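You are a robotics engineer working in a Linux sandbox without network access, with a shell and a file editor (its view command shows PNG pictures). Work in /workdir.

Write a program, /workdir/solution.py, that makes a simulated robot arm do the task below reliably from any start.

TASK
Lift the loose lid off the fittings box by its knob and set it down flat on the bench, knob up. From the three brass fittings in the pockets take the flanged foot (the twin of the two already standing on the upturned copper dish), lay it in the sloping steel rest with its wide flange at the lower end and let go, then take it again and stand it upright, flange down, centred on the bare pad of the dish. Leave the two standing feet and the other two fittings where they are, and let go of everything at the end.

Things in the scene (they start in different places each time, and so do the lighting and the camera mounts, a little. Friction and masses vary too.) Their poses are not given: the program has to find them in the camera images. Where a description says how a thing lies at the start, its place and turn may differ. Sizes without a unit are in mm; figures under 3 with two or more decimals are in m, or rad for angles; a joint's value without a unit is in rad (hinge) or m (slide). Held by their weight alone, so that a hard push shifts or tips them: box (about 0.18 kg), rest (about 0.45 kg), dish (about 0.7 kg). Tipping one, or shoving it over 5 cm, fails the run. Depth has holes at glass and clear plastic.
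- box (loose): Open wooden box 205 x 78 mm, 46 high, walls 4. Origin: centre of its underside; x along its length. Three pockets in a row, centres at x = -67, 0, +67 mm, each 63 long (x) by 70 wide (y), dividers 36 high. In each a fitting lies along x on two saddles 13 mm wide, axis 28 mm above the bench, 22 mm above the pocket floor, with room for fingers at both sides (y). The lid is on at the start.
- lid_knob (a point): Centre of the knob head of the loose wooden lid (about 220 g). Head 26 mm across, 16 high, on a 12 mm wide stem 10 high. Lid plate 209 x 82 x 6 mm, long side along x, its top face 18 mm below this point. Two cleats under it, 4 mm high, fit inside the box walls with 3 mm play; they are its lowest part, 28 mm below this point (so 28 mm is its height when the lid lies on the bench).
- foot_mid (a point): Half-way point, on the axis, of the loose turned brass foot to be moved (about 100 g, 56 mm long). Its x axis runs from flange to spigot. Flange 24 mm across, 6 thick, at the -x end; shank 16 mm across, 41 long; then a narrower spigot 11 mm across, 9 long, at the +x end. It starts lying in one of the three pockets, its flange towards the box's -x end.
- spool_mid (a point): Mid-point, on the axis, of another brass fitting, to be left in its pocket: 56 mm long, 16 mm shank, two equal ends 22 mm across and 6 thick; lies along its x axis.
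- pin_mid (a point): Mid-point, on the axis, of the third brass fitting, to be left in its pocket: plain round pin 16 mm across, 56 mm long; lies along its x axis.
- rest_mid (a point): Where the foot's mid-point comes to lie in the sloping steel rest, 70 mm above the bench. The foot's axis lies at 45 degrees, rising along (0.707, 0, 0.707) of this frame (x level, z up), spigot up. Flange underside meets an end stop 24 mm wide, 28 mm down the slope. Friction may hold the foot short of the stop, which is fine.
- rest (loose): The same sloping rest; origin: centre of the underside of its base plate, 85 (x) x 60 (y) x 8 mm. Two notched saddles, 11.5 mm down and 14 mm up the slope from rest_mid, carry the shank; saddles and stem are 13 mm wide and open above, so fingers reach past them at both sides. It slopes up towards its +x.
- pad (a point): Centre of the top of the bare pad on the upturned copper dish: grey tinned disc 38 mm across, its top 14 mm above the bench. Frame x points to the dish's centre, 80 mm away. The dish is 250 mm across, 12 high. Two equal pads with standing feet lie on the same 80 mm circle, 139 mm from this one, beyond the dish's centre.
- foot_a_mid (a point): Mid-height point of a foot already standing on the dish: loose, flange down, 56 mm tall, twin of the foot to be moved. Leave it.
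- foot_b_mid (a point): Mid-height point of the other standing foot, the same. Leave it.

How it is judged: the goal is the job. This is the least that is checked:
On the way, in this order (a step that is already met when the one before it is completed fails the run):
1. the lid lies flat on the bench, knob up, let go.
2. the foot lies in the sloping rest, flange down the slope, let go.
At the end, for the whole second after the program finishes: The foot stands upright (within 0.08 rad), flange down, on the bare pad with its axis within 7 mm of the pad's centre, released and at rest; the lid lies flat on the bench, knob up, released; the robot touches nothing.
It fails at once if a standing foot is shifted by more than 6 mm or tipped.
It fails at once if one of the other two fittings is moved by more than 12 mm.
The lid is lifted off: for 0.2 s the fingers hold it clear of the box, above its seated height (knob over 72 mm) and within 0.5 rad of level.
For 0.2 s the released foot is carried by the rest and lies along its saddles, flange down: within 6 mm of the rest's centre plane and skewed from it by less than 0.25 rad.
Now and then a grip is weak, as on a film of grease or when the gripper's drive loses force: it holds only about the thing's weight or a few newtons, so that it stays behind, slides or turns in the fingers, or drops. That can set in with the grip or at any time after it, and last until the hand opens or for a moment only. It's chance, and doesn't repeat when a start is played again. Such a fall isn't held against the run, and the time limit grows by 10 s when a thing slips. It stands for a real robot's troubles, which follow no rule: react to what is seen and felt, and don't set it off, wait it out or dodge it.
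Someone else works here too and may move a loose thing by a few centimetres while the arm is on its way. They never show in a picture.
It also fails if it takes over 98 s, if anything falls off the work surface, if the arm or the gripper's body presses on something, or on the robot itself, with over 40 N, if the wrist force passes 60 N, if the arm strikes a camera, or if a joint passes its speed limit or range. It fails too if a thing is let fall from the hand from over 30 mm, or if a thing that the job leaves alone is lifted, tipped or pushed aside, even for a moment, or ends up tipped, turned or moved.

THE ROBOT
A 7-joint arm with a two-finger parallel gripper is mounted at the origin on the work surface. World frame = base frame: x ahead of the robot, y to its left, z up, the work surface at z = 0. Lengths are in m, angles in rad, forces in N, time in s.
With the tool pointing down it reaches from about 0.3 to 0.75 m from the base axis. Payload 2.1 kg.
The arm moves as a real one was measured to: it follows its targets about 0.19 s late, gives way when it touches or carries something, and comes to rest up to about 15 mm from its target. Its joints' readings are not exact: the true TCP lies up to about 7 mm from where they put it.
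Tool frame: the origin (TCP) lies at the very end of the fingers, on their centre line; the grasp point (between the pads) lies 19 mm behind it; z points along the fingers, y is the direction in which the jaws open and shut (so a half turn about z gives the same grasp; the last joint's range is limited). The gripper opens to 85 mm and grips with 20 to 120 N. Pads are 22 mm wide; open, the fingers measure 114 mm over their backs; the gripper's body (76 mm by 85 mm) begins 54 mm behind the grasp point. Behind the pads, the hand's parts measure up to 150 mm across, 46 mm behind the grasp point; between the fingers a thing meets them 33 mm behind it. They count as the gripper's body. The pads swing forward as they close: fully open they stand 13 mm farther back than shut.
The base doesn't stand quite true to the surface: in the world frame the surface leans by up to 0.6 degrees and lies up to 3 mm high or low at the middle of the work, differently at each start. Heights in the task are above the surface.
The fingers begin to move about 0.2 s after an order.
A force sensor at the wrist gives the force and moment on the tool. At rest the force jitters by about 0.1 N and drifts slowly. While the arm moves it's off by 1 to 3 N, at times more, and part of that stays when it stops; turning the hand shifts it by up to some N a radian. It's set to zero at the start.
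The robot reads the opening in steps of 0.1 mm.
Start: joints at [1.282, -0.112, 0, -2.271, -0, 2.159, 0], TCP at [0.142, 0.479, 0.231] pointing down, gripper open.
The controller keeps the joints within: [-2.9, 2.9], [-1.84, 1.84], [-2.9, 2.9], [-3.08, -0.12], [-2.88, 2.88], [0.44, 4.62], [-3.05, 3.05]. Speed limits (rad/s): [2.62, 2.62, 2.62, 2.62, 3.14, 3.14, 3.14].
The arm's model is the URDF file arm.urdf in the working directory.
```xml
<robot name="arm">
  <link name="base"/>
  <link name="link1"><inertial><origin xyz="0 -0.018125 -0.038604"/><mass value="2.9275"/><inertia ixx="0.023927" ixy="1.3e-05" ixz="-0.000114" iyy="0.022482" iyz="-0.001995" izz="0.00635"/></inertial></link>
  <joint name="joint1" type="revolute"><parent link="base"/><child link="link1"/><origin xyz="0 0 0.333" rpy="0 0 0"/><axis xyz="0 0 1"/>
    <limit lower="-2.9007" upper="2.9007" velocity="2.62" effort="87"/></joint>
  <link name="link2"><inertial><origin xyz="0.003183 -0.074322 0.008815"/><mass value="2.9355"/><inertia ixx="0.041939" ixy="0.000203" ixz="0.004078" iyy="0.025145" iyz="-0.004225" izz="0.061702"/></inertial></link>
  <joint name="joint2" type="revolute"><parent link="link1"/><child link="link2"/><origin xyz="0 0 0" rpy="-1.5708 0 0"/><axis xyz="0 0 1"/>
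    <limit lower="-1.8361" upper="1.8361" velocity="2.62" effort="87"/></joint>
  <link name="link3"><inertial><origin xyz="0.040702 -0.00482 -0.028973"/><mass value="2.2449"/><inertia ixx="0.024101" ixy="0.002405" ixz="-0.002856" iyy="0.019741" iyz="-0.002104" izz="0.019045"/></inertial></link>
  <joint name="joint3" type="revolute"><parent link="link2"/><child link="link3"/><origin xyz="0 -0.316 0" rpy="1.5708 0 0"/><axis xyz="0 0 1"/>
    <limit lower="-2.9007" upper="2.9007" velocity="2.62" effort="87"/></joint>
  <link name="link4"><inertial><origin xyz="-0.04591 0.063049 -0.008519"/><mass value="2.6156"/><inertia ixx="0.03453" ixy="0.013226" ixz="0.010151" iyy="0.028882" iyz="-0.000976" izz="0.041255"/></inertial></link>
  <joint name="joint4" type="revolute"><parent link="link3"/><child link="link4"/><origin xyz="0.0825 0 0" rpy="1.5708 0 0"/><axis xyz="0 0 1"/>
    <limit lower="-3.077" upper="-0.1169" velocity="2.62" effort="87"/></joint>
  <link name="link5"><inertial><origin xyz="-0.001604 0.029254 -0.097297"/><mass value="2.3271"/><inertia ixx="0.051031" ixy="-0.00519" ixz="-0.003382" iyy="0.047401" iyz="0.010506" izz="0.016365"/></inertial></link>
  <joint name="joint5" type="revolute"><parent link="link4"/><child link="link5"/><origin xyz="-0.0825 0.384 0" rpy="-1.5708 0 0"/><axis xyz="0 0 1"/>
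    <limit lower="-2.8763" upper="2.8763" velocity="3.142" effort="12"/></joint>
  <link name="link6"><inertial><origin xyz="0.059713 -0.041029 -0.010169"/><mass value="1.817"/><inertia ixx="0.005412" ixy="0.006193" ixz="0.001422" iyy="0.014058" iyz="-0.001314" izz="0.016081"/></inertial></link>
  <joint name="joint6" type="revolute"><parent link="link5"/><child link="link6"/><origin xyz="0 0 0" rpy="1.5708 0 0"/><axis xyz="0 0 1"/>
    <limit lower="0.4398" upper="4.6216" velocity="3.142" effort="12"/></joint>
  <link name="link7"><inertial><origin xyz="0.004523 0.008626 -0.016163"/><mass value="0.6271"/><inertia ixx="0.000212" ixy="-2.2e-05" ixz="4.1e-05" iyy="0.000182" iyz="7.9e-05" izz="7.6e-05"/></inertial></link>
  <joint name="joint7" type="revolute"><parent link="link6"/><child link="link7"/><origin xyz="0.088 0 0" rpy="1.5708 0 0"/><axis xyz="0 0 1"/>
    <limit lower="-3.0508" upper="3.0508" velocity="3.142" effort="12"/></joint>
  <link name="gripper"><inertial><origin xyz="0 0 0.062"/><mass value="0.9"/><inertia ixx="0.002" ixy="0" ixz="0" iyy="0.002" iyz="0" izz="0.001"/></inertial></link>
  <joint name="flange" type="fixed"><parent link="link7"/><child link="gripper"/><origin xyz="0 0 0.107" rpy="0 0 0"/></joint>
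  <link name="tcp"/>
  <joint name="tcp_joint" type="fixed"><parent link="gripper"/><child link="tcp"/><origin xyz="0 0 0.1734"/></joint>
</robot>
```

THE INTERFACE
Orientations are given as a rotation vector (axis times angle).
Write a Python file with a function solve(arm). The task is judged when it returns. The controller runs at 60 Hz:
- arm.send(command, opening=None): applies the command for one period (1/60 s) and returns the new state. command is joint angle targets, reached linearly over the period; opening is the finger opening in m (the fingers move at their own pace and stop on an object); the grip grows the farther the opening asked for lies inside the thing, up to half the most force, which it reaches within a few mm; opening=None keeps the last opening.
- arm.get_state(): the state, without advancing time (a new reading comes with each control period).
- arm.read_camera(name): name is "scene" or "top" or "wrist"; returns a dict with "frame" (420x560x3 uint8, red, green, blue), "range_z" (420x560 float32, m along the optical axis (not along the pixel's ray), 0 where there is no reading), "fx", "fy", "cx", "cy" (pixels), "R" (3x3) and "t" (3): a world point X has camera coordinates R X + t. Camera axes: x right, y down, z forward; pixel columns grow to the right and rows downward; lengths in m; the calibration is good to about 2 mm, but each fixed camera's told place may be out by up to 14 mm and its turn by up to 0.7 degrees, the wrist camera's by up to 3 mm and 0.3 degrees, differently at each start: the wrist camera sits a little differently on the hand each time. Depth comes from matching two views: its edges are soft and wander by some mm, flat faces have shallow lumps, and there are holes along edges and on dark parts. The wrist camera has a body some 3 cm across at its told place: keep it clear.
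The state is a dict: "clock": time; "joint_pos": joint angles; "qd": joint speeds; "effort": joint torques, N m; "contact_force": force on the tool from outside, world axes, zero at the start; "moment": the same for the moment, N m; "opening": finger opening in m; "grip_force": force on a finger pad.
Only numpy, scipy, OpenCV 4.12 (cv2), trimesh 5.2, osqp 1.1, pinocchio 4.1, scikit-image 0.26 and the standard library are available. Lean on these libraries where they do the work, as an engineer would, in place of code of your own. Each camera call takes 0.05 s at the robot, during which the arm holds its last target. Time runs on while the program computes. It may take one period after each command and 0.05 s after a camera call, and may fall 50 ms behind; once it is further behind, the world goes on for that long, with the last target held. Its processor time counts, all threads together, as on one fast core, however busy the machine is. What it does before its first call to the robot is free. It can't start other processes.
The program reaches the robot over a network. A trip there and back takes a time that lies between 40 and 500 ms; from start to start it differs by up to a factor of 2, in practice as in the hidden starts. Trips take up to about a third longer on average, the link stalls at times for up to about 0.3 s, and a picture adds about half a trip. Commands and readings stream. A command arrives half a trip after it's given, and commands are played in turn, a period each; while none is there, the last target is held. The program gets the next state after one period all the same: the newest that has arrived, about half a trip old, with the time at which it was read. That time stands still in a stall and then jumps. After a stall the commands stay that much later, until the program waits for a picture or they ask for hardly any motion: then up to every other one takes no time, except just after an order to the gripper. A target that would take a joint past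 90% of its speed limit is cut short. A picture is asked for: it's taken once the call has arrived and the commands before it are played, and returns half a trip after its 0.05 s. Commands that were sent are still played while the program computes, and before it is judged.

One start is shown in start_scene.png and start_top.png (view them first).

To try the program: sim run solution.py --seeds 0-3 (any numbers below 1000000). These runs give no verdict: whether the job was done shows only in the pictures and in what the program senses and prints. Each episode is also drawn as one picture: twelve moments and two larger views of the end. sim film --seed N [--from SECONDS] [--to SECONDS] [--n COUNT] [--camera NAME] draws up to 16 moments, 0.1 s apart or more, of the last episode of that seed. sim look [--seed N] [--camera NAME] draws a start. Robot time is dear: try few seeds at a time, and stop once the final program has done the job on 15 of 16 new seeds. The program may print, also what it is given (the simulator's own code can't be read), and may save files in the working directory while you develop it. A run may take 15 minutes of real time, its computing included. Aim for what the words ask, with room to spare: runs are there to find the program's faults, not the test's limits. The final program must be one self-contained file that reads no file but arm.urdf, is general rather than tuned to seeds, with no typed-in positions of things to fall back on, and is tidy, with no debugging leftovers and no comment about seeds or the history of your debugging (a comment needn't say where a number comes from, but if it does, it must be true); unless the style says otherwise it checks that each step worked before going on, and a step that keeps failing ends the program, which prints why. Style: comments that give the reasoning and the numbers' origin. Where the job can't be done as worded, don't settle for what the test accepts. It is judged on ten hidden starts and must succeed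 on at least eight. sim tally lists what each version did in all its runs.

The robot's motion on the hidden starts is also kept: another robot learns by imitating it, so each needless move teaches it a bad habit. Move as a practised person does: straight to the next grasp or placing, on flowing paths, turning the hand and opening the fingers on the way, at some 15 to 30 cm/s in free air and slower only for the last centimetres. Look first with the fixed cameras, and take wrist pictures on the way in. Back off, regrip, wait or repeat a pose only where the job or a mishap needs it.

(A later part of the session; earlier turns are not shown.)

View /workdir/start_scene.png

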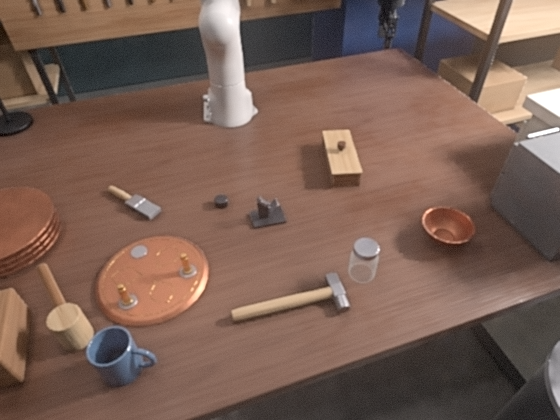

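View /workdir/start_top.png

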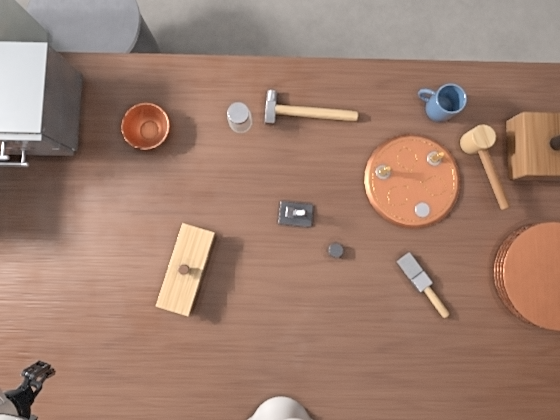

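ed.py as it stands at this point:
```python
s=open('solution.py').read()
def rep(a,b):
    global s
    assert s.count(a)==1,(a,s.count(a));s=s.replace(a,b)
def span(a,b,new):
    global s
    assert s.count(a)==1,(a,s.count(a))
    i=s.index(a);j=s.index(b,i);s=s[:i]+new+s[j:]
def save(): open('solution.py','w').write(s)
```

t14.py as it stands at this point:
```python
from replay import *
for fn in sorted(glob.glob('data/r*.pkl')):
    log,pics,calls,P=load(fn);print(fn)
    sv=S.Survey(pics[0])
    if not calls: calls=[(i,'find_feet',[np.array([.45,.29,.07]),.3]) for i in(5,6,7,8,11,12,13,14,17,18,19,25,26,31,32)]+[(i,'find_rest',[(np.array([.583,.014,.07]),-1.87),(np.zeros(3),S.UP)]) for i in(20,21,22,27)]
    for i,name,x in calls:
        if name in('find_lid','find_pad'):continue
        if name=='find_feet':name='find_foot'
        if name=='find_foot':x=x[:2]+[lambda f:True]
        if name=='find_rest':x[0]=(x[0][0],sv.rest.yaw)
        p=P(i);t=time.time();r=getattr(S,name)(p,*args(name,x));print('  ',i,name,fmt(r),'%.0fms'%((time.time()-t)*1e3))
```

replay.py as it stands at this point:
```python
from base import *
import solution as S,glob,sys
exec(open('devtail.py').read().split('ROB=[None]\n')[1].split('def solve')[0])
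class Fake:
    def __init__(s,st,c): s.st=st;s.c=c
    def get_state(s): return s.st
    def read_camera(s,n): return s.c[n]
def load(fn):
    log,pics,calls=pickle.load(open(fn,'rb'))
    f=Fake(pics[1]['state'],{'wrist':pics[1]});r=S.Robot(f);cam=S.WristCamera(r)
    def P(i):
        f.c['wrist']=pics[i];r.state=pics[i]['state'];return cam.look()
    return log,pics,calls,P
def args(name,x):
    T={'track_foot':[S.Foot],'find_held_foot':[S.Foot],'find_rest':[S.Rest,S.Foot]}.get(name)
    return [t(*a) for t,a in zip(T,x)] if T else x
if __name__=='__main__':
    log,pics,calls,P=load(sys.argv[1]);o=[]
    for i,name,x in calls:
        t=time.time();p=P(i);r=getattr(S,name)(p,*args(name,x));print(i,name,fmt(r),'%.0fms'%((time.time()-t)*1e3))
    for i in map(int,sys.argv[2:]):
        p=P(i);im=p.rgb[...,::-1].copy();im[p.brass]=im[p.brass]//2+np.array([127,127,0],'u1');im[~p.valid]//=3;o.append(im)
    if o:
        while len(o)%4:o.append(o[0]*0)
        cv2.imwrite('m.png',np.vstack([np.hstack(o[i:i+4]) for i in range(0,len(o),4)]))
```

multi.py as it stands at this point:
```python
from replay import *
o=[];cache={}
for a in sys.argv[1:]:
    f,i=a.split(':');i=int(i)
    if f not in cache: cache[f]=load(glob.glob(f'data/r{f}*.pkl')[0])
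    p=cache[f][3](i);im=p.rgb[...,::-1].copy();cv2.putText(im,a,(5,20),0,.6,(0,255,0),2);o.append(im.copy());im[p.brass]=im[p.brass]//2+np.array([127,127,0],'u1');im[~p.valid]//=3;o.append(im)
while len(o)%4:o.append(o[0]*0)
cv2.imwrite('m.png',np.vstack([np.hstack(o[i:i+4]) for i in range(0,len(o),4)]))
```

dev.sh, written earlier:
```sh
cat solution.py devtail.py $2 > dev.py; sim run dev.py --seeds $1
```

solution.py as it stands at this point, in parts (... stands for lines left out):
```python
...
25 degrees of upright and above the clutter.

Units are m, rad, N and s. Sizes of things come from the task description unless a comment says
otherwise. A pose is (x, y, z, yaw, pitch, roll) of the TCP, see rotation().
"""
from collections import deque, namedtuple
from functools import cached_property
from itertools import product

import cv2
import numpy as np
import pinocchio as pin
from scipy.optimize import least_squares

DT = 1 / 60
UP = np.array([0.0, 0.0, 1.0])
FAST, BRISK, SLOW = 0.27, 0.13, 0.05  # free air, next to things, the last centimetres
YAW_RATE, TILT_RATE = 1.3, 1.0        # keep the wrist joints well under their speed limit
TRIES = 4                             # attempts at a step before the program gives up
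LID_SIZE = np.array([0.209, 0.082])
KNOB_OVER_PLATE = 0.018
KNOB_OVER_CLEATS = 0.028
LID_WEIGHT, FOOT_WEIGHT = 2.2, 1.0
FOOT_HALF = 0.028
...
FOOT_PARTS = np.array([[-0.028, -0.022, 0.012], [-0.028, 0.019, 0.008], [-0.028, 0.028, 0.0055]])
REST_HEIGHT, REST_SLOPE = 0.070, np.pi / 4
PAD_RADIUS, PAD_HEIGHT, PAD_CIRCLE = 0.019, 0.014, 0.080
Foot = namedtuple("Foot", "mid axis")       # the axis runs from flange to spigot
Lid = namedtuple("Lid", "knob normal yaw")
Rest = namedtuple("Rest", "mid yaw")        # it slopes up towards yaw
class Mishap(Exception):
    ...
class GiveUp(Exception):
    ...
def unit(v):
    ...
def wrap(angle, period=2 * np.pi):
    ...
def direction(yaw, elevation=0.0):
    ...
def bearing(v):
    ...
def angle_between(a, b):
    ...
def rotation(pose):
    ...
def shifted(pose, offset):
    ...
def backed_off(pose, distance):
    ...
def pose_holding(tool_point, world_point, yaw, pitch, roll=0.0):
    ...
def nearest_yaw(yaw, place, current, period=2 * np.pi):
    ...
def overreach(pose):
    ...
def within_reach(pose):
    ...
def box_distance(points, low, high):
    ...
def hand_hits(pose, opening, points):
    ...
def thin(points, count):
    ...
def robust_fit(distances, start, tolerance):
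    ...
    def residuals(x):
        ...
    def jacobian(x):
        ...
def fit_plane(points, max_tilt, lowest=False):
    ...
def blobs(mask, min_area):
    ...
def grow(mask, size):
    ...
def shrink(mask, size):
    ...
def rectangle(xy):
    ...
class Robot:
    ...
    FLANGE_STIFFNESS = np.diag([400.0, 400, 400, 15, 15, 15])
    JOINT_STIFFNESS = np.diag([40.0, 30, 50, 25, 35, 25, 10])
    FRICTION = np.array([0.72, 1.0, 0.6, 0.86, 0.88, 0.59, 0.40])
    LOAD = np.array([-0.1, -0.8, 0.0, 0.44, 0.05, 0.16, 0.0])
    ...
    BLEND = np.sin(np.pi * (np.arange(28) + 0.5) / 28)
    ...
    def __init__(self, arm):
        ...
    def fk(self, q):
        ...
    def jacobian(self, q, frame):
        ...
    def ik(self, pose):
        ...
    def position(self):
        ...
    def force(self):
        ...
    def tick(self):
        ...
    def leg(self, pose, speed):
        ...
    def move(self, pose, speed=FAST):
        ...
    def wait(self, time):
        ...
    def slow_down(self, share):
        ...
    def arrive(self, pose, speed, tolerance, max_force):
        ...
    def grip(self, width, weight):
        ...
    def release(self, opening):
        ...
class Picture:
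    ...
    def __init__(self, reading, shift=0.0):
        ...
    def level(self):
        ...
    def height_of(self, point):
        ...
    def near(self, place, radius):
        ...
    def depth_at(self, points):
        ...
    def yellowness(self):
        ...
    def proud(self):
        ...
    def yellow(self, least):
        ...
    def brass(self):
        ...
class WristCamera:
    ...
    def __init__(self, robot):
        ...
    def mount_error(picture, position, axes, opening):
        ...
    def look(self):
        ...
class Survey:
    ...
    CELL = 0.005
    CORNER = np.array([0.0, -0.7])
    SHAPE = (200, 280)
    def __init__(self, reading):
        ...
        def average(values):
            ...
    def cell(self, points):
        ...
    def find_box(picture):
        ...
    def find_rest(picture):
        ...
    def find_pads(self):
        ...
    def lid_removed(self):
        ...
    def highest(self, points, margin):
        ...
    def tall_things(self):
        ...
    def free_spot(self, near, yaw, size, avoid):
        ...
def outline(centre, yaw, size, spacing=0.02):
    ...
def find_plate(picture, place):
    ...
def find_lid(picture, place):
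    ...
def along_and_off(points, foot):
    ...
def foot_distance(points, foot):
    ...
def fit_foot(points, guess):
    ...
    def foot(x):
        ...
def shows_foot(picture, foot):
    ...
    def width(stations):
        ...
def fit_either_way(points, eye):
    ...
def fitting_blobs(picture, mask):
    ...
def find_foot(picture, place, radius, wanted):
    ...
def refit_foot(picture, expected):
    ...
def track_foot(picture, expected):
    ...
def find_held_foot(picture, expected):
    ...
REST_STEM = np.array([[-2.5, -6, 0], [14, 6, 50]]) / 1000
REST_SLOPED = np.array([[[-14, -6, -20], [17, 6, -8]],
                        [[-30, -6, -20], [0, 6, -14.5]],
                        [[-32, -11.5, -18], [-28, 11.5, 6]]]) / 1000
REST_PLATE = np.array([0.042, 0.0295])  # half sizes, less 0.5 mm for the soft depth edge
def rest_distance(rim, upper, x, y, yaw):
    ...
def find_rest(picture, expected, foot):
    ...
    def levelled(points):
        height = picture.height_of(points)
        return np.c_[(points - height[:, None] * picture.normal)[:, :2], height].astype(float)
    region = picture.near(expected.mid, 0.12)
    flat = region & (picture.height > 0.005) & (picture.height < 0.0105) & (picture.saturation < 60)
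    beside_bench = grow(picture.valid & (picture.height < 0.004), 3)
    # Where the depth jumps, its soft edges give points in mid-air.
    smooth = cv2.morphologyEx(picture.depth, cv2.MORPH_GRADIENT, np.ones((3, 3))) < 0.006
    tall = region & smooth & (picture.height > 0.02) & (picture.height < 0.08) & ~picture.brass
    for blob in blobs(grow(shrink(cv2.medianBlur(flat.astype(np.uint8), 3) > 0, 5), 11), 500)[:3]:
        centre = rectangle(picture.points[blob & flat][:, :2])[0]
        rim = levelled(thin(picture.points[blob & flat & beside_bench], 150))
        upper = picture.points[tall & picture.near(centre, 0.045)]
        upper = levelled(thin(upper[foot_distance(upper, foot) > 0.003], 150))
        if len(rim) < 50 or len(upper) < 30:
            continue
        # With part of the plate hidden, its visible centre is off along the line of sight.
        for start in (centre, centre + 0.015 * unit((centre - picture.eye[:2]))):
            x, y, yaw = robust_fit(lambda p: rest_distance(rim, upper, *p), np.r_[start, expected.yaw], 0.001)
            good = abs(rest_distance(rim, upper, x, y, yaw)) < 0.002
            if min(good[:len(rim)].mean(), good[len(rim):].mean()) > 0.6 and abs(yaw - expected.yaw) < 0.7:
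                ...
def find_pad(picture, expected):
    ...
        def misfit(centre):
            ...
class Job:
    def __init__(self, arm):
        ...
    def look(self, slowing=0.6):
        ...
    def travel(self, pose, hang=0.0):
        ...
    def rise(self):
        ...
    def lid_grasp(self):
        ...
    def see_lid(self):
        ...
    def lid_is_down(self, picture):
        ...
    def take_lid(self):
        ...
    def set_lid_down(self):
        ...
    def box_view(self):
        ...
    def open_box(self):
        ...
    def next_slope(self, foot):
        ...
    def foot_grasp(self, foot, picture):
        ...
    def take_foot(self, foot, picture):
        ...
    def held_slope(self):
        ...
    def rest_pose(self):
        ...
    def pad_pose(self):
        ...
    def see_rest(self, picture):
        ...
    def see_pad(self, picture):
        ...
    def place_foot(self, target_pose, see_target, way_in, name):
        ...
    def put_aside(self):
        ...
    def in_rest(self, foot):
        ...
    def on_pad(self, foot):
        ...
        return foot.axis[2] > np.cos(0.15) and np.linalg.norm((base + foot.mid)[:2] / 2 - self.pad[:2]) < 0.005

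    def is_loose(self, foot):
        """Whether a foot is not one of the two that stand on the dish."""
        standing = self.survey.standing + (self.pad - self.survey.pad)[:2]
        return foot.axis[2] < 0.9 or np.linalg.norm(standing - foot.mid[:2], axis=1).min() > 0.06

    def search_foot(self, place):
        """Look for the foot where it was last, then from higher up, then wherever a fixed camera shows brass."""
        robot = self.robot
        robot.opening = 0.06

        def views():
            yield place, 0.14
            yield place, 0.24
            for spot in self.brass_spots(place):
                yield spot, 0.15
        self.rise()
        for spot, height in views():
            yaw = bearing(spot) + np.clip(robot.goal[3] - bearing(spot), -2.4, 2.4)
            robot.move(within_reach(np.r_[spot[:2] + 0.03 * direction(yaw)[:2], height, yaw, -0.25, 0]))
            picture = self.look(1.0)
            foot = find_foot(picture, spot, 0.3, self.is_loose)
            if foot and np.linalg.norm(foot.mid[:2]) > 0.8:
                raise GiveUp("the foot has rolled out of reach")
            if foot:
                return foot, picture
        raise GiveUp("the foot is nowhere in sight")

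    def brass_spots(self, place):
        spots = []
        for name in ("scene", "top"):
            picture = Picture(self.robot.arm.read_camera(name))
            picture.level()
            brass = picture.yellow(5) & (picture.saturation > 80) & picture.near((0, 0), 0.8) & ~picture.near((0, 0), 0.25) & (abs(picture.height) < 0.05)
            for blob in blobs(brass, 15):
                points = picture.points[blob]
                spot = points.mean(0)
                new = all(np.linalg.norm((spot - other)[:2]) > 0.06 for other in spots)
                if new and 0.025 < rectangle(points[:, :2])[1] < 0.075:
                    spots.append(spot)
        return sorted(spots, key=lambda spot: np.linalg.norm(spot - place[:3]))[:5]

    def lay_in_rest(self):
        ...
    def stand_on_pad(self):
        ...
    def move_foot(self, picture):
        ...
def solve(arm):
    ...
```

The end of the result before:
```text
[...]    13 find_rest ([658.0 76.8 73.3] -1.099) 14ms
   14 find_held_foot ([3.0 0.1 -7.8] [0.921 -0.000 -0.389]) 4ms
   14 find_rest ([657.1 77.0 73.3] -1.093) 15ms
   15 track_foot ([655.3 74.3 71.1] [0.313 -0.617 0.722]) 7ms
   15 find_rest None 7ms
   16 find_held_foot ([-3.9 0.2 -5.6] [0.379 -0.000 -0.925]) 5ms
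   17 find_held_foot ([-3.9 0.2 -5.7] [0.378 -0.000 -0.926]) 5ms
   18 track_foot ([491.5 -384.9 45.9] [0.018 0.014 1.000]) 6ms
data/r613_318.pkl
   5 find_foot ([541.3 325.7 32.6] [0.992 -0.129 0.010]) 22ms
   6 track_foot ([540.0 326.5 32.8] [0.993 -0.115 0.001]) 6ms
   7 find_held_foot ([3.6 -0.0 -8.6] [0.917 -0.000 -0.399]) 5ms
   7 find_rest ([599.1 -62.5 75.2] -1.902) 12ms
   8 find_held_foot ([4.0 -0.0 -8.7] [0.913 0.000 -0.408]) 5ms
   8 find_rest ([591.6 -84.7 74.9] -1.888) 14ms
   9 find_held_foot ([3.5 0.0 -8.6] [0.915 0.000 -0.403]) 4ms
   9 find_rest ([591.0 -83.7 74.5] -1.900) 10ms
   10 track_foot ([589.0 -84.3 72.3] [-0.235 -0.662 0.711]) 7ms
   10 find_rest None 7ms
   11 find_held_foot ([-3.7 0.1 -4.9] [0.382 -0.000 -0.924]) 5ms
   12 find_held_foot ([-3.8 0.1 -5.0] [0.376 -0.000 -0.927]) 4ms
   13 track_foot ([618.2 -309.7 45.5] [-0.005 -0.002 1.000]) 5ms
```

```bash
cd /workdir; python3 - <<'E'
from ed import *
rep('''        if len(rim) < 50 or len(upper) < 30:
            continue
''','''        if len(rim) < 50:
            continue
        # A foot may hide the upper parts, and then the plate alone must do.
        upper = upper[:len(upper) * (len(upper) >= 40)]
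''')
rep("            if min(good[:len(rim)].mean(), good[len(rim):].mean()) > 0.6 and abs(yaw - expected.yaw) < 0.7:","""            fits = good[:len(rim)].mean() > 0.7 and good[len(rim):].sum() >= 0.6 * len(upper)
            if fits and abs(yaw - expected.yaw) < 0.7:""")
save()
E
python3 t14.py | grep rest; python3 - <<'E'
from replay import *
log,pics,calls,P=load('data/r451_290.pkl')
for i in(24,25,26,30,31,32): print(i,fmt(S.find_foot(P(i),np.array([.57,-.05,0]),.3,lambda f:True)))
for i in(7,8,13,14,17):
    p=P(i)
    for pts in S.fitting_blobs(p,p.yellow(6)): print(i,len(pts),[(fmt(f),round(e,2),S.shows_foot(p,f)) for f,e in S.fit_either_way(pts,p.eye)])
E
python3 multi.py 451:7 451:8 451:13 451:17 451:25 451:26
```

View /workdir/m.png

```text
   8 find_rest ([613.6 113.0 72.4] -0.885) 9ms
   9 find_rest ([612.7 112.7 72.1] -0.900) 9ms
   10 find_rest ([610.8 110.9 70.7] -0.896) 8ms
   7 find_rest ([489.8 -98.8 76.6] -2.020) 9ms
   8 find_rest ([489.8 -98.3 76.4] -2.017) 10ms
   9 find_rest ([487.2 -98.3 75.3] -2.019) 8ms
   20 find_rest ([591.9 10.8 75.4] -1.871) 20ms
   21 find_rest ([589.0 12.9 74.6] -1.880) 12ms
   22 find_rest ([586.8 -4.0 72.9] -1.836) 18ms
   27 find_rest ([595.6 27.0 73.3] -1.836) 13ms
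   7 find_rest ([578.4 127.3 77.9] -1.537) 18ms
   8 find_rest ([576.7 129.3 77.4] -1.545) 11ms
   9 find_rest ([577.8 126.8 77.6] -1.545) 10ms
   10 find_rest ([575.8 126.4 76.1] -1.540) 7ms
   8 find_rest ([649.5 -12.1 78.4] -1.288) 7ms
   9 find_rest ([648.3 -12.8 77.8] -1.283) 9ms
   10 find_rest ([646.0 -15.1 76.4] -1.295) 7ms
   11 find_rest ([645.2 -15.6 75.9] -1.279) 10ms
   13 find_rest ([658.0 76.8 73.3] -1.099) 10ms
   14 find_rest ([657.1 77.0 73.3] -1.093) 10ms
   15 find_rest ([655.3 74.6 71.4] -1.097) 7ms
   7 find_rest ([599.1 -62.5 75.2] -1.902) 8ms
   8 find_rest ([591.6 -84.7 74.9] -1.888) 10ms
   9 find_rest ([591.0 -83.7 74.5] -1.900) 8ms
   10 find_rest ([589.1 -84.4 73.3] -1.887) 7ms
24 ([572.5 -66.6 13.5] [-0.280 -0.955 -0.098])
25 ([573.0 -66.5 14.0] [-0.271 -0.958 -0.098])
26 ([567.4 -66.8 11.5] [-0.268 -0.959 -0.098])
30 ([585.1 -40.7 14.1] [-0.181 -0.979 -0.094])
31 ([585.3 -41.4 14.6] [-0.202 -0.975 -0.091])
32 ([580.1 -41.9 11.8] [-0.186 -0.978 -0.099])
7 1767 [('([456.5 295.8 34.7] [0.999 0.006 0.045])', np.float64(0.89), np.False_), ('([453.2 295.4 34.7] [-0.999 -0.022 0.041])', np.float64(0.88), np.False_)]
7 1486 [('([386.0 296.2 34.0] [-0.999 0.031 0.026])', np.float64(0.94), np.False_), ('([386.3 296.1 34.0] [0.999 -0.031 0.044])', np.float64(0.92), np.False_)]
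7 1330 [('([520.0 294.7 35.1] [1.000 -0.009 0.016])', np.float64(1.0), np.False_), ('([511.9 294.9 35.7] [-0.997 0.029 0.067])', np.float64(0.91), np.False_)]
8 1086 [('([458.0 295.2 36.2] [0.998 0.022 0.065])', np.float64(0.9), np.False_), ('([455.6 295.1 36.3] [-0.999 0.012 0.042])', np.float64(0.89), np.False_)]
8 917 [('([388.3 295.5 35.1] [0.999 -0.011 0.043])', np.float64(0.93), np.False_), ('([387.1 295.6 34.9] [-1.000 0.022 0.004])', np.float64(0.93), np.False_)]
8 904 [('([521.9 294.1 36.6] [1.000 -0.004 0.014])', np.float64(0.97), np.False_), ('([514.4 294.2 37.0] [-0.999 0.016 0.049])', np.float64(0.86), np.False_)]
13 1710 [('([456.5 295.7 34.8] [0.999 0.018 0.045])', np.float64(0.89), np.False_), ('([454.0 295.7 35.1] [-0.998 0.035 0.057])', np.float64(0.86), np.False_)]
13 1467 [('([386.6 296.7 34.2] [-0.999 0.043 0.024])', np.float64(0.94), np.False_), ('([388.5 296.3 34.2] [0.999 -0.035 0.040])', np.float64(0.93), np.False_)]
13 1238 [('([520.2 295.1 35.1] [1.000 0.003 0.015])', np.float64(1.0), np.False_), ('([511.5 295.1 35.7] [-0.998 0.009 0.064])', np.float64(0.9), np.False_)]
14 5233 [('([457.7 442.3 16.4] [0.179 0.981 0.072])', np.float64(0.11), False), ('([455.0 440.2 19.9] [-0.240 -0.971 0.008])', np.float64(0.09), False)]
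14 6240 [('([380.7 440.7 14.4] [-0.212 -0.976 0.048])', np.float64(0.14), False), ('([381.6 442.6 14.6] [0.204 0.977 0.057])', np.float64(0.13), False)]
14 1108 [('([458.0 295.4 36.2] [0.999 0.020 0.049])', np.float64(0.89), np.False_), ('([456.0 295.0 36.4] [-0.997 0.014 0.070])', np.float64(0.87), np.False_)]
14 954 [('([388.9 296.2 35.5] [0.999 -0.002 0.035])', np.float64(0.95), np.False_), ('([389.6 296.3 35.5] [-0.999 0.027 0.036])', np.float64(0.95), np.False_)]
14 668 [('([512.7 294.4 37.3] [-0.994 0.024 0.110])', np.float64(0.94), np.False_), ('([509.8 294.6 37.6] [0.994 -0.014 -0.107])', np.float64(0.93), np.False_)]
17 5055 [('([512.2 440.2 16.7] [0.061 0.994 0.085])', np.float64(0.14), False), ('([512.0 438.1 17.0] [-0.048 -0.999 0.015])', np.float64(0.12), False)]
17 4693 [('([442.0 440.5 19.6] [-0.103 0.992 0.072])', np.float64(0.12), False), ('([443.6 439.6 18.9] [0.037 -0.999 -0.012])', np.float64(0.1), False)]
17 5426 [('([378.4 441.7 13.8] [-0.170 -0.984 0.052])', np.float64(0.16), False), ('([379.1 444.0 14.4] [0.205 0.977 0.065])', np.float64(0.16), False)]
17 1014 [('([459.0 295.3 36.3] [0.998 0.008 0.056])', np.float64(0.87), np.False_), ('([456.3 295.0 36.5] [-0.998 -0.005 0.057])', np.float64(0.87), np.False_)]
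17 880 [('([388.9 296.1 35.5] [-1.000 0.020 0.020])', np.float64(0.93), np.False_), ('([389.3 295.9 35.5] [0.999 -0.018 0.045])', np.float64(0.92), np.False_)]
17 815 [('([520.5 294.5 36.8] [1.000 0.017 0.002])', np.float64(0.97), np.False_), ('([513.8 294.7 37.4] [-0.998 0.012 0.067])', np.float64(0.92), np.False_)]
```

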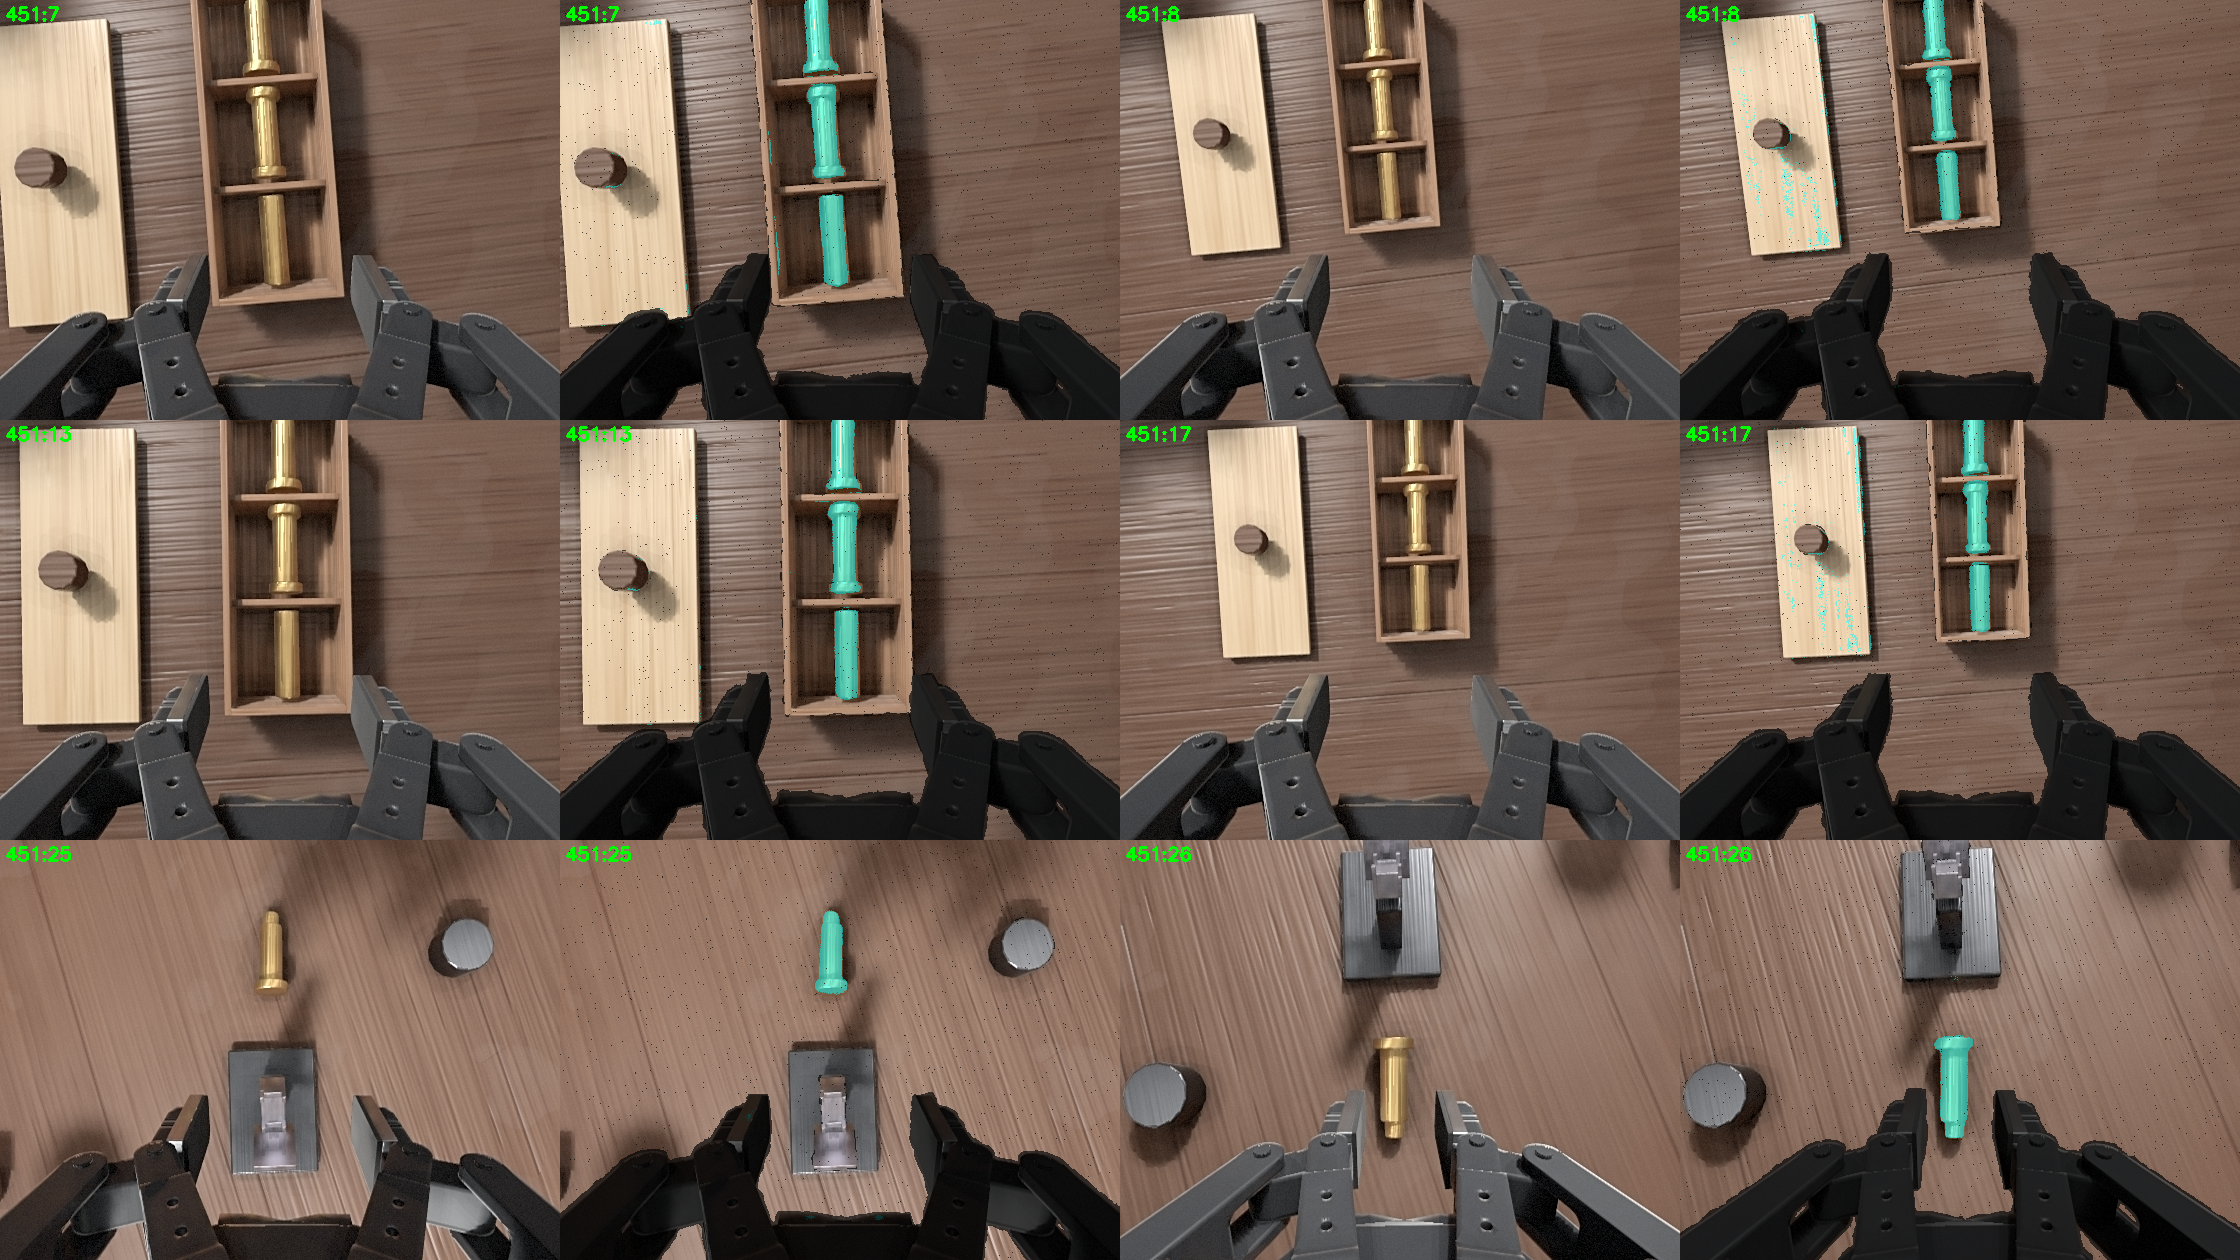

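```bash
cd /workdir; python3 - <<'E'
from ed import *
span("    def search_foot","    def brass_spots",'''    def search_foot(self, place):
        """Look for the foot where it was last, then from higher up, then at brass that any camera shows."""
        robot = self.robot
        robot.opening = 0.07
        glimpses, visited = [], [place]

        def views():
            yield place, 0.15
            yield place, 0.25
            for spots in (lambda: glimpses[:], lambda: self.brass_spots(place)):
                for spot in spots():
                    if min(np.linalg.norm((spot - other)[:2]) for other in visited) > 0.05:
                        visited.append(spot)
                        yield spot, 0.15
        self.rise()
        for spot, height in islice(views(), 9):
            yaw = bearing(spot) + np.clip(robot.goal[3] - bearing(spot), -2.4, 2.4)
            robot.move(within_reach(np.r_[spot[:2] + 0.02 * direction(yaw)[:2], height, yaw, -0.25, 0]))
            picture = self.look(1.0)
            foot = find_foot(picture, spot, 0.35, self.is_loose)
            if foot and np.linalg.norm(foot.mid[:2]) > 0.8:
                raise GiveUp("the foot has rolled out of reach")
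            if foot:
                return foot, picture
            for points in fitting_blobs(picture, picture.yellow(6) & picture.near((0, 0), 0.8)):
                foot, explained = fit_either_way(points, picture.eye)[0]
                if explained > 0.9 and self.is_loose(foot):
                    glimpses.append(foot.mid)
        raise GiveUp("the foot is nowhere in sight")

''')
rep("from itertools import product","from itertools import islice, product")
rep('''                new = all(np.linalg.norm((spot - other)[:2]) > 0.06 for other in spots)
                if new and 0.025''','''                if 0.025''')
rep("np.linalg.norm(spot - place[:3]))[:5]","np.linalg.norm(spot - place))")
rep("    def brass_spots(self, place):\n",'''    def brass_spots(self, place):
        """Places of yellow things of the foot's length in the fixed cameras, nearest first."""
''')
save()
E
cat > brief.sh <<'E'
grep -v "drawn" out.txt | grep -v -E "release|survey" | sed 's/peaks.*limit)://' | cut -c1-150
E
rm data/r451*; sh dev.sh 5,6,8,9,10,11 > out.txt; sh brief.sh
```

```text
seed 5: ran (29.81 s, 0.07 s of it while the program computed)
   {'wrist_N': 5.3, 'joint_speed': 0.52}
  printed:
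    id 451_290
    2.0 p2 find_lid ([453.0 292.5 76.9] [-0.014 -0.004 1.000] 3.130)
    2.7 p3 find_lid ([452.3 291.5 76.3] [-0.013 -0.007 1.000] 3.129)
    3.8    arrive 1.06s err [-1.2 -1.6 2.9] open 60.0 grip 0 pitch 0.00 True
    4.4    grip 0.63s err [-0.5 -1.2 -0.8] open 23.6 grip 59 pitch 0.00 None
    7.4    arrive 0.88s err [-0.5 -1.5 3.2] open 23.6 grip 59 pitch 0.00 True
    9.1 p5 find_lid ([447.8 431.8 34.3] [-0.013 -0.006 1.000] 3.128)
    9.1 p5 find_foot ([522.7 287.9 33.8] [1.000 0.005 0.023])
    10.1 p6 track_foot ([521.8 286.5 33.0] [1.000 -0.012 0.021])
    11.3    arrive 1.21s err [1.8 -0.5 2.0] open 30.0 grip 0 pitch -0.38 True
    11.7    grip 0.45s err [0.7 -0.4 -1.1] open 13.5 grip 60 pitch -0.38 None
    foot: it slipped out of the fingers
    13.4 p7 find_foot ([522.8 284.3 33.1] [0.999 -0.037 0.011])
    14.4 p8 track_foot ([522.3 285.2 32.8] [1.000 -0.024 0.017])
    15.7    arrive 1.30s err [1.8 -1.1 2.4] open 30.0 grip 0 pitch -0.38 True
    16.2    grip 0.52s err [0.5 -0.7 -0.2] open 13.5 grip 60 pitch -0.38 None
    18.6 p9 find_held_foot ([2.8 0.1 -7.3] [0.919 -0.000 -0.395])
    18.6 p9 find_rest ([590.6 11.1 75.1] -1.886)
    19.4 p10 find_held_foot ([2.4 0.0 -7.1] [0.919 -0.000 -0.394])
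    19.4 p10 find_rest ([590.8 10.5 75.0] -1.886)
    20.4    arrive 0.99s err [-0.4 1.3 2.6] open 13.5 grip 59 pitch 0.38 True
    21.8 p11 track_foot ([588.7 10.0 72.8] [-0.228 -0.661 0.715])
    21.8 p11 find_rest ([588.9 10.1 73.7] -1.887)
    22.8    arrive 0.98s err [-1.1 -0.5 2.6] open 30.0 grip 0 pitch -0.39 True
    23.2    grip 0.45s err [-0.7 -0.3 -1.0] open 13.8 grip 59 pitch -0.39 None
    25.4 p12 find_held_foot ([-3.9 0.0 -5.0] [0.391 0.000 -0.920])
    25.4 p12 find_pad [585.1 -341.5 16.5]
    26.1 p13 find_held_foot ([-3.9 -0.0 -5.1] [0.384 -0.000 -0.924])
    26.1 p13 find_pad [584.7 -341.5 16.3]
    27.1    arrive 0.98s err [-0.9 1.1 3.0] open 13.8 grip 58 pitch 0.39 True
    28.1 p14 find_pad [584.2 -341.5 16.4]
    28.1 p14 track_foot ([584.7 -341.2 44.5] [-0.006 0.010 1.000])
    done: the lid lies on the bench and the foot stands on the pad
seed 6: ran (28.42 s, 0.23 s of it while the program computed)
   {'wrist_N': 4.28, 'joint_speed': 0.55}
  printed:
    id 618_214
    2.7 p2 find_lid ([625.3 215.8 78.1] [-0.007 0.009 1.000] 2.848)
    3.4 p3 find_lid ([625.2 215.4 77.5] [-0.006 0.010 1.000] 2.845)
    4.5    arrive 1.09s err [-1.5 -1.3 2.6] open 60.0 grip 0 pitch 0.00 True
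    5.1    grip 0.60s err [-0.8 -1.1 -1.5] open 23.6 grip 59 pitch 0.00 None
    8.3    arrive 0.93s err [-1.5 -0.8 3.1] open 23.6 grip 59 pitch -0.00 True
    10.2 p5 find_lid ([470.7 116.4 34.1] [-0.009 0.005 1.000] 2.842)
    10.2 p5 find_foot None
    11.1 p6 find_foot ([691.3 191.1 34.7] [0.951 -0.308 0.014])
    12.2 p7 track_foot ([690.4 192.0 34.3] [0.957 -0.290 0.003])
    13.4    arrive 1.21s err [-0.1 -1.5 2.9] open 30.0 grip 0 pitch -0.16 True
    13.9    grip 0.47s err [-0.4 -0.2 -1.1] open 13.5 grip 60 pitch -0.16 None
    16.0 p8 find_held_foot ([3.8 0.1 -7.7] [0.985 0.000 -0.173])
    16.0 p8 find_rest ([636.1 -74.3 77.9] -1.667)
    16.8 p9 find_held_foot ([3.7 0.2 -7.5] [0.986 -0.000 -0.169])
    16.8 p9 find_rest ([636.2 -73.8 78.0] -1.678)
    17.9    arrive 1.16s err [-1.1 1.6 2.3] open 13.5 grip 59 pitch 0.62 True
    19.7 p10 track_foot ([633.9 -75.3 75.0] [-0.069 -0.690 0.720])
    19.7 p10 find_rest ([633.9 -75.0 76.0] -1.669)
    21.1    arrive 1.32s err [-0.7 -0.6 2.4] open 30.0 grip 0 pitch -0.38 True
    21.6    grip 0.60s err [-0.4 -0.2 -1.2] open 13.9 grip 59 pitch -0.38 None
    23.7 p11 find_held_foot ([-3.6 0.1 -5.2] [0.373 -0.000 -0.928])
    23.7 p11 find_pad [465.1 -355.2 21.6]
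    24.6 p12 find_held_foot ([-3.5 -0.1 -5.3] [0.376 -0.000 -0.927])
    24.6 p12 find_pad [465.0 -354.4 21.2]
    25.7    arrive 1.05s err [-0.7 0.8 2.9] open 13.9 grip 59 pitch 0.39 True
    26.7 p13 find_pad [465.5 -354.7 21.2]
    26.7 p13 track_foot ([465.9 -354.7 49.0] [0.016 0.008 1.000])
    done: the lid lies on the bench and the foot stands on the pad
seed 8: ran (27.79 s)
   {'wrist_N': 4.69, 'joint_speed': 0.42}; upsets: ['rest was moved 16 mm at 15.3 s']
  printed:
    id 507_378
    2.1 p2 find_lid ([512.3 388.8 74.4] [-0.012 0.002 1.000] 0.113)
    3.1 p3 find_lid ([512.3 388.0 74.0] [-0.012 -0.000 1.000] 0.111)
    4.2    arrive 1.14s err [-1.0 -1.8 2.7] open 60.0 grip 0 pitch 0.00 True
    4.9    grip 0.62s err [-0.4 -1.3 -1.2] open 23.6 grip 59 pitch 0.00 None
    8.0    arrive 0.88s err [-0.4 -1.9 3.2] open 23.6 grip 59 pitch 0.00 True
    9.8 p5 find_lid ([457.9 526.9 30.0] [-0.013 0.002 1.000] 0.108)
    9.8 p5 find_foot ([516.3 386.0 30.2] [0.994 0.107 0.012])
    10.7 p6 track_foot ([514.8 386.3 30.3] [0.996 0.092 0.019])
    12.5    arrive 1.85s err [1.6 -0.1 -1.4] open 30.0 grip 0 pitch -0.38 True
    13.0    grip 0.50s err [0.9 0.4 0.1] open 13.6 grip 60 pitch -0.38 None
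    15.7 p7 find_held_foot ([2.6 0.1 -7.4] [0.920 0.000 -0.391])
    15.7 p7 find_rest ([587.6 -63.0 74.3] -1.441)
    16.7 p8 find_held_foot ([2.3 0.3 -7.4] [0.918 -0.000 -0.396])
    16.7 p8 find_rest ([588.0 -63.2 74.4] -1.437)
    17.8    arrive 1.11s err [-1.4 0.9 2.5] open 13.6 grip 60 pitch 0.38 True
    19.4 p9 track_foot ([585.7 -65.2 72.1] [0.077 -0.686 0.724])
    19.4 p9 find_rest ([585.6 -64.9 73.0] -1.439)
    20.5    arrive 1.14s err [0.3 -0.7 2.2] open 30.0 grip 0 pitch -0.38 True
    21.0    grip 0.49s err [-0.2 -0.3 -1.1] open 13.9 grip 59 pitch -0.38 None
    22.9 p10 find_held_foot ([-3.5 0.1 -5.2] [0.371 -0.000 -0.928])
    22.9 p10 find_pad [520.2 -353.1 18.9]
    23.7 p11 find_held_foot ([-3.6 -0.1 -5.2] [0.374 -0.000 -0.927])
    23.7 p11 find_pad [519.9 -351.4 18.6]
    24.8    arrive 1.12s err [-0.5 1.0 2.7] open 13.9 grip 58 pitch 0.38 True
    25.9 p12 find_pad [520.3 -352.0 18.5]
    25.9 p12 track_foot ([519.7 -350.9 46.7] [-0.001 0.007 1.000])
    done: the lid lies on the bench and the foot stands on the pad
seed 9: ran (26.02 s, 0.05 s of it while the program computed)
   {'wrist_N': 4.63, 'joint_speed': 0.57}; upsets: ['rest was moved 22 mm at 4.2 s']
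  printed:
    id 599_201
    2.6 p2 find_lid ([589.1 194.9 71.8] [-0.004 0.013 1.000] 2.950)
    3.5 p3 find_lid ([588.2 193.9 71.8] [-0.003 0.011 1.000] 2.944)
    4.5    arrive 1.07s err [-1.3 -1.2 2.6] open 60.0 grip 0 pitch 0.00 True
    5.1    grip 0.60s err [-0.7 -1.0 -1.3] open 23.8 grip 60 pitch 0.00 None
    8.2    arrive 0.88s err [-1.1 -1.5 3.1] open 23.8 grip 59 pitch 0.00 True
    10.0 p5 find_lid ([551.5 345.9 27.0] [-0.005 0.006 1.000] 2.942)
    10.0 p5 find_foot ([656.3 177.8 28.1] [0.986 -0.166 0.000])
    11.0 p6 track_foot ([656.0 176.6 28.6] [0.981 -0.195 0.013])
    12.2    arrive 1.19s err [1.4 -0.6 2.5] open 30.0 grip 0 pitch -0.27 True
    12.6    grip 0.47s err [0.4 -0.3 -1.4] open 13.6 grip 60 pitch -0.27 None
    14.7 p7 find_held_foot ([1.6 0.3 -8.2] [0.961 0.000 -0.275])
    14.7 p7 find_rest ([608.4 5.0 72.9] -1.634)
    15.5 p8 find_held_foot ([1.7 0.2 -8.2] [0.962 0.000 -0.272])
    15.5 p8 find_rest ([608.1 5.7 72.9] -1.645)
    16.5    arrive 1.03s err [-0.8 1.1 2.5] open 13.6 grip 59 pitch 0.51 True
    18.1 p9 track_foot ([606.4 5.5 71.0] [-0.056 -0.695 0.716])
    18.1 p9 find_rest ([606.1 5.7 71.4] -1.649)
    19.1    arrive 0.99s err [-0.7 -1.2 2.6] open 30.0 grip 0 pitch -0.39 True
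    19.5    grip 0.47s err [-0.4 -0.2 -1.0] open 13.9 grip 59 pitch -0.39 None
    21.4 p10 find_held_foot ([-3.7 0.1 -5.1] [0.378 -0.000 -0.926])
    21.4 p10 find_pad [458.1 -222.3 17.6]
    22.2 p11 find_held_foot ([-3.7 0.1 -5.2] [0.380 -0.000 -0.925])
    22.2 p11 find_pad [458.2 -220.8 17.4]
    23.2    arrive 1.06s err [-0.9 0.3 2.9] open 13.9 grip 58 pitch 0.39 True
    24.3 p12 find_pad [458.6 -222.0 17.5]
    24.3 p12 track_foot ([459.3 -220.9 45.6] [0.015 0.005 1.000])
    done: the lid lies on the bench and the foot stands on the pad
seed 10: ran (29.87 s)
   {'wrist_N': 4.39, 'joint_speed': 0.52}
  printed:
    id 620_370
    2.5 p2 find_lid ([623.5 362.3 78.1] [-0.008 0.005 1.000] 3.053)
    3.4 p3 find_lid ([623.4 361.7 77.6] [-0.007 0.008 1.000] 3.050)
    4.5    arrive 1.11s err [-1.2 -1.7 2.7] open 60.0 grip 0 pitch 0.00 True
    5.1    grip 0.62s err [-0.5 -1.1 -1.6] open 23.8 grip 60 pitch 0.00 None
    8.4    arrive 0.92s err [-1.5 -1.6 3.1] open 23.8 grip 59 pitch -0.00 True
    10.3 p5 find_lid None
    11.8 p6 find_lid ([464.4 236.3 34.8] [-0.006 0.004 1.000] 3.047)
    11.8 p6 find_lid ([464.3 236.3 34.9] [-0.007 0.003 1.000] 3.049)
    13.3 p7 find_foot ([558.7 366.2 33.9] [0.997 -0.082 -0.002])
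    14.4 p8 track_foot ([557.4 368.6 33.8] [0.996 -0.093 0.013])
    15.7    arrive 1.27s err [2.3 -0.2 2.0] open 30.0 grip 0 pitch -0.39 True
    16.2    grip 0.48s err [1.2 -0.0 -1.4] open 13.6 grip 59 pitch -0.39 None
    18.3 p9 find_held_foot ([2.6 0.3 -8.9] [0.921 -0.000 -0.390])
    18.3 p9 find_rest ([605.3 46.9 76.4] -1.247)
    19.2 p10 find_held_foot ([2.7 0.2 -8.8] [0.924 -0.000 -0.383])
    19.2 p10 find_rest ([605.3 47.4 76.3] -1.243)
    20.4    arrive 1.20s err [-1.4 -0.5 -0.1] open 13.6 grip 59 pitch 0.39 True
    21.8 p11 track_foot ([603.6 45.1 74.0] [0.222 -0.664 0.714])
    21.8 p11 find_rest ([603.5 45.2 74.9] -1.243)
    22.9    arrive 1.03s err [0.3 -1.0 2.7] open 30.0 grip 0 pitch -0.39 True
    23.3    grip 0.48s err [0.1 -0.5 -0.9] open 13.9 grip 59 pitch -0.39 None
    25.1 p12 find_held_foot ([-3.6 0.4 -4.9] [0.375 0.000 -0.927])
    25.1 p12 find_pad [435.3 -150.5 19.4]
    25.9 p13 find_held_foot ([-3.6 0.5 -5.0] [0.375 -0.000 -0.927])
    25.9 p13 find_pad [434.8 -149.5 18.8]
    27.0    arrive 1.13s err [-0.6 0.2 2.7] open 13.9 grip 58 pitch 0.38 True
    28.1 p14 find_pad [435.6 -149.9 18.9]
    28.1 p14 track_foot ([436.3 -149.5 46.9] [0.009 0.012 1.000])
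    done: the lid lies on the bench and the foot stands on the pad
seed 11: ran (26.65 s, 0.11 s of it while the program computed)
   {'wrist_N': 5.66, 'joint_speed': 0.58}
  printed:
    id 416_213
    2.1 p2 find_lid ([439.0 214.0 71.8] [-0.018 0.004 1.000] 2.758)
    3.0 p3 find_lid ([438.5 212.8 71.0] [-0.018 0.007 1.000] 2.759)
    4.2    arrive 1.17s err [-1.5 -1.3 2.9] open 60.0 grip 0 pitch 0.00 True
    4.8    grip 0.63s err [-0.8 -1.1 -0.7] open 23.6 grip 59 pitch 0.00 None
    8.2    arrive 0.92s err [-1.1 -1.3 3.2] open 23.6 grip 59 pitch 0.00 True
    10.1 p5 find_lid ([487.5 388.0 28.3] [-0.022 -0.001 1.000] 2.750)
    10.1 p5 find_foot ([378.9 233.2 26.0] [0.927 -0.373 0.024])
    11.3 p6 track_foot ([378.8 236.8 26.3] [0.932 -0.362 0.023])
    12.6    arrive 1.33s err [0.6 -1.3 2.4] open 30.0 grip 0 pitch -0.38 True
    13.1    grip 0.50s err [-0.1 -0.6 -0.4] open 13.5 grip 59 pitch -0.38 None
    14.8 p7 find_held_foot ([3.0 0.1 -7.5] [0.918 0.000 -0.396])
    14.8 p7 find_rest ([480.1 57.9 72.6] -1.311)
    15.7 p8 find_held_foot ([2.8 -0.1 -7.5] [0.920 -0.000 -0.393])
    15.7 p8 find_rest ([479.7 57.6 72.2] -1.309)
    16.9    arrive 1.15s err [-0.3 0.5 2.7] open 13.5 grip 59 pitch 0.38 True
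    18.3 p9 track_foot ([478.1 55.1 70.1] [0.169 -0.669 0.724])
    18.3 p9 find_rest ([478.2 55.3 71.0] -1.312)
    19.4    arrive 1.09s err [0.1 -0.8 2.5] open 30.0 grip 0 pitch -0.38 True
    19.9    grip 0.50s err [-0.2 -0.3 -0.6] open 13.8 grip 59 pitch -0.38 None
    21.7 p10 find_held_foot ([-3.1 -0.2 -4.6] [0.373 0.000 -0.928])
    21.7 p10 find_pad [393.3 -201.0 16.3]
    22.6 p11 find_held_foot ([-3.1 -0.2 -4.5] [0.376 0.000 -0.927])
    22.6 p11 find_pad [392.7 -198.3 15.6]
    23.8    arrive 1.20s err [-0.2 -0.2 2.7] open 13.8 grip 58 pitch 0.39 True
    24.8 p12 find_pad [393.7 -199.4 15.6]
    24.8 p12 track_foot ([394.2 -197.9 43.6] [-0.011 0.019 1.000])
    done: the lid lies on the bench and the foot stands on the pad
6 run
```

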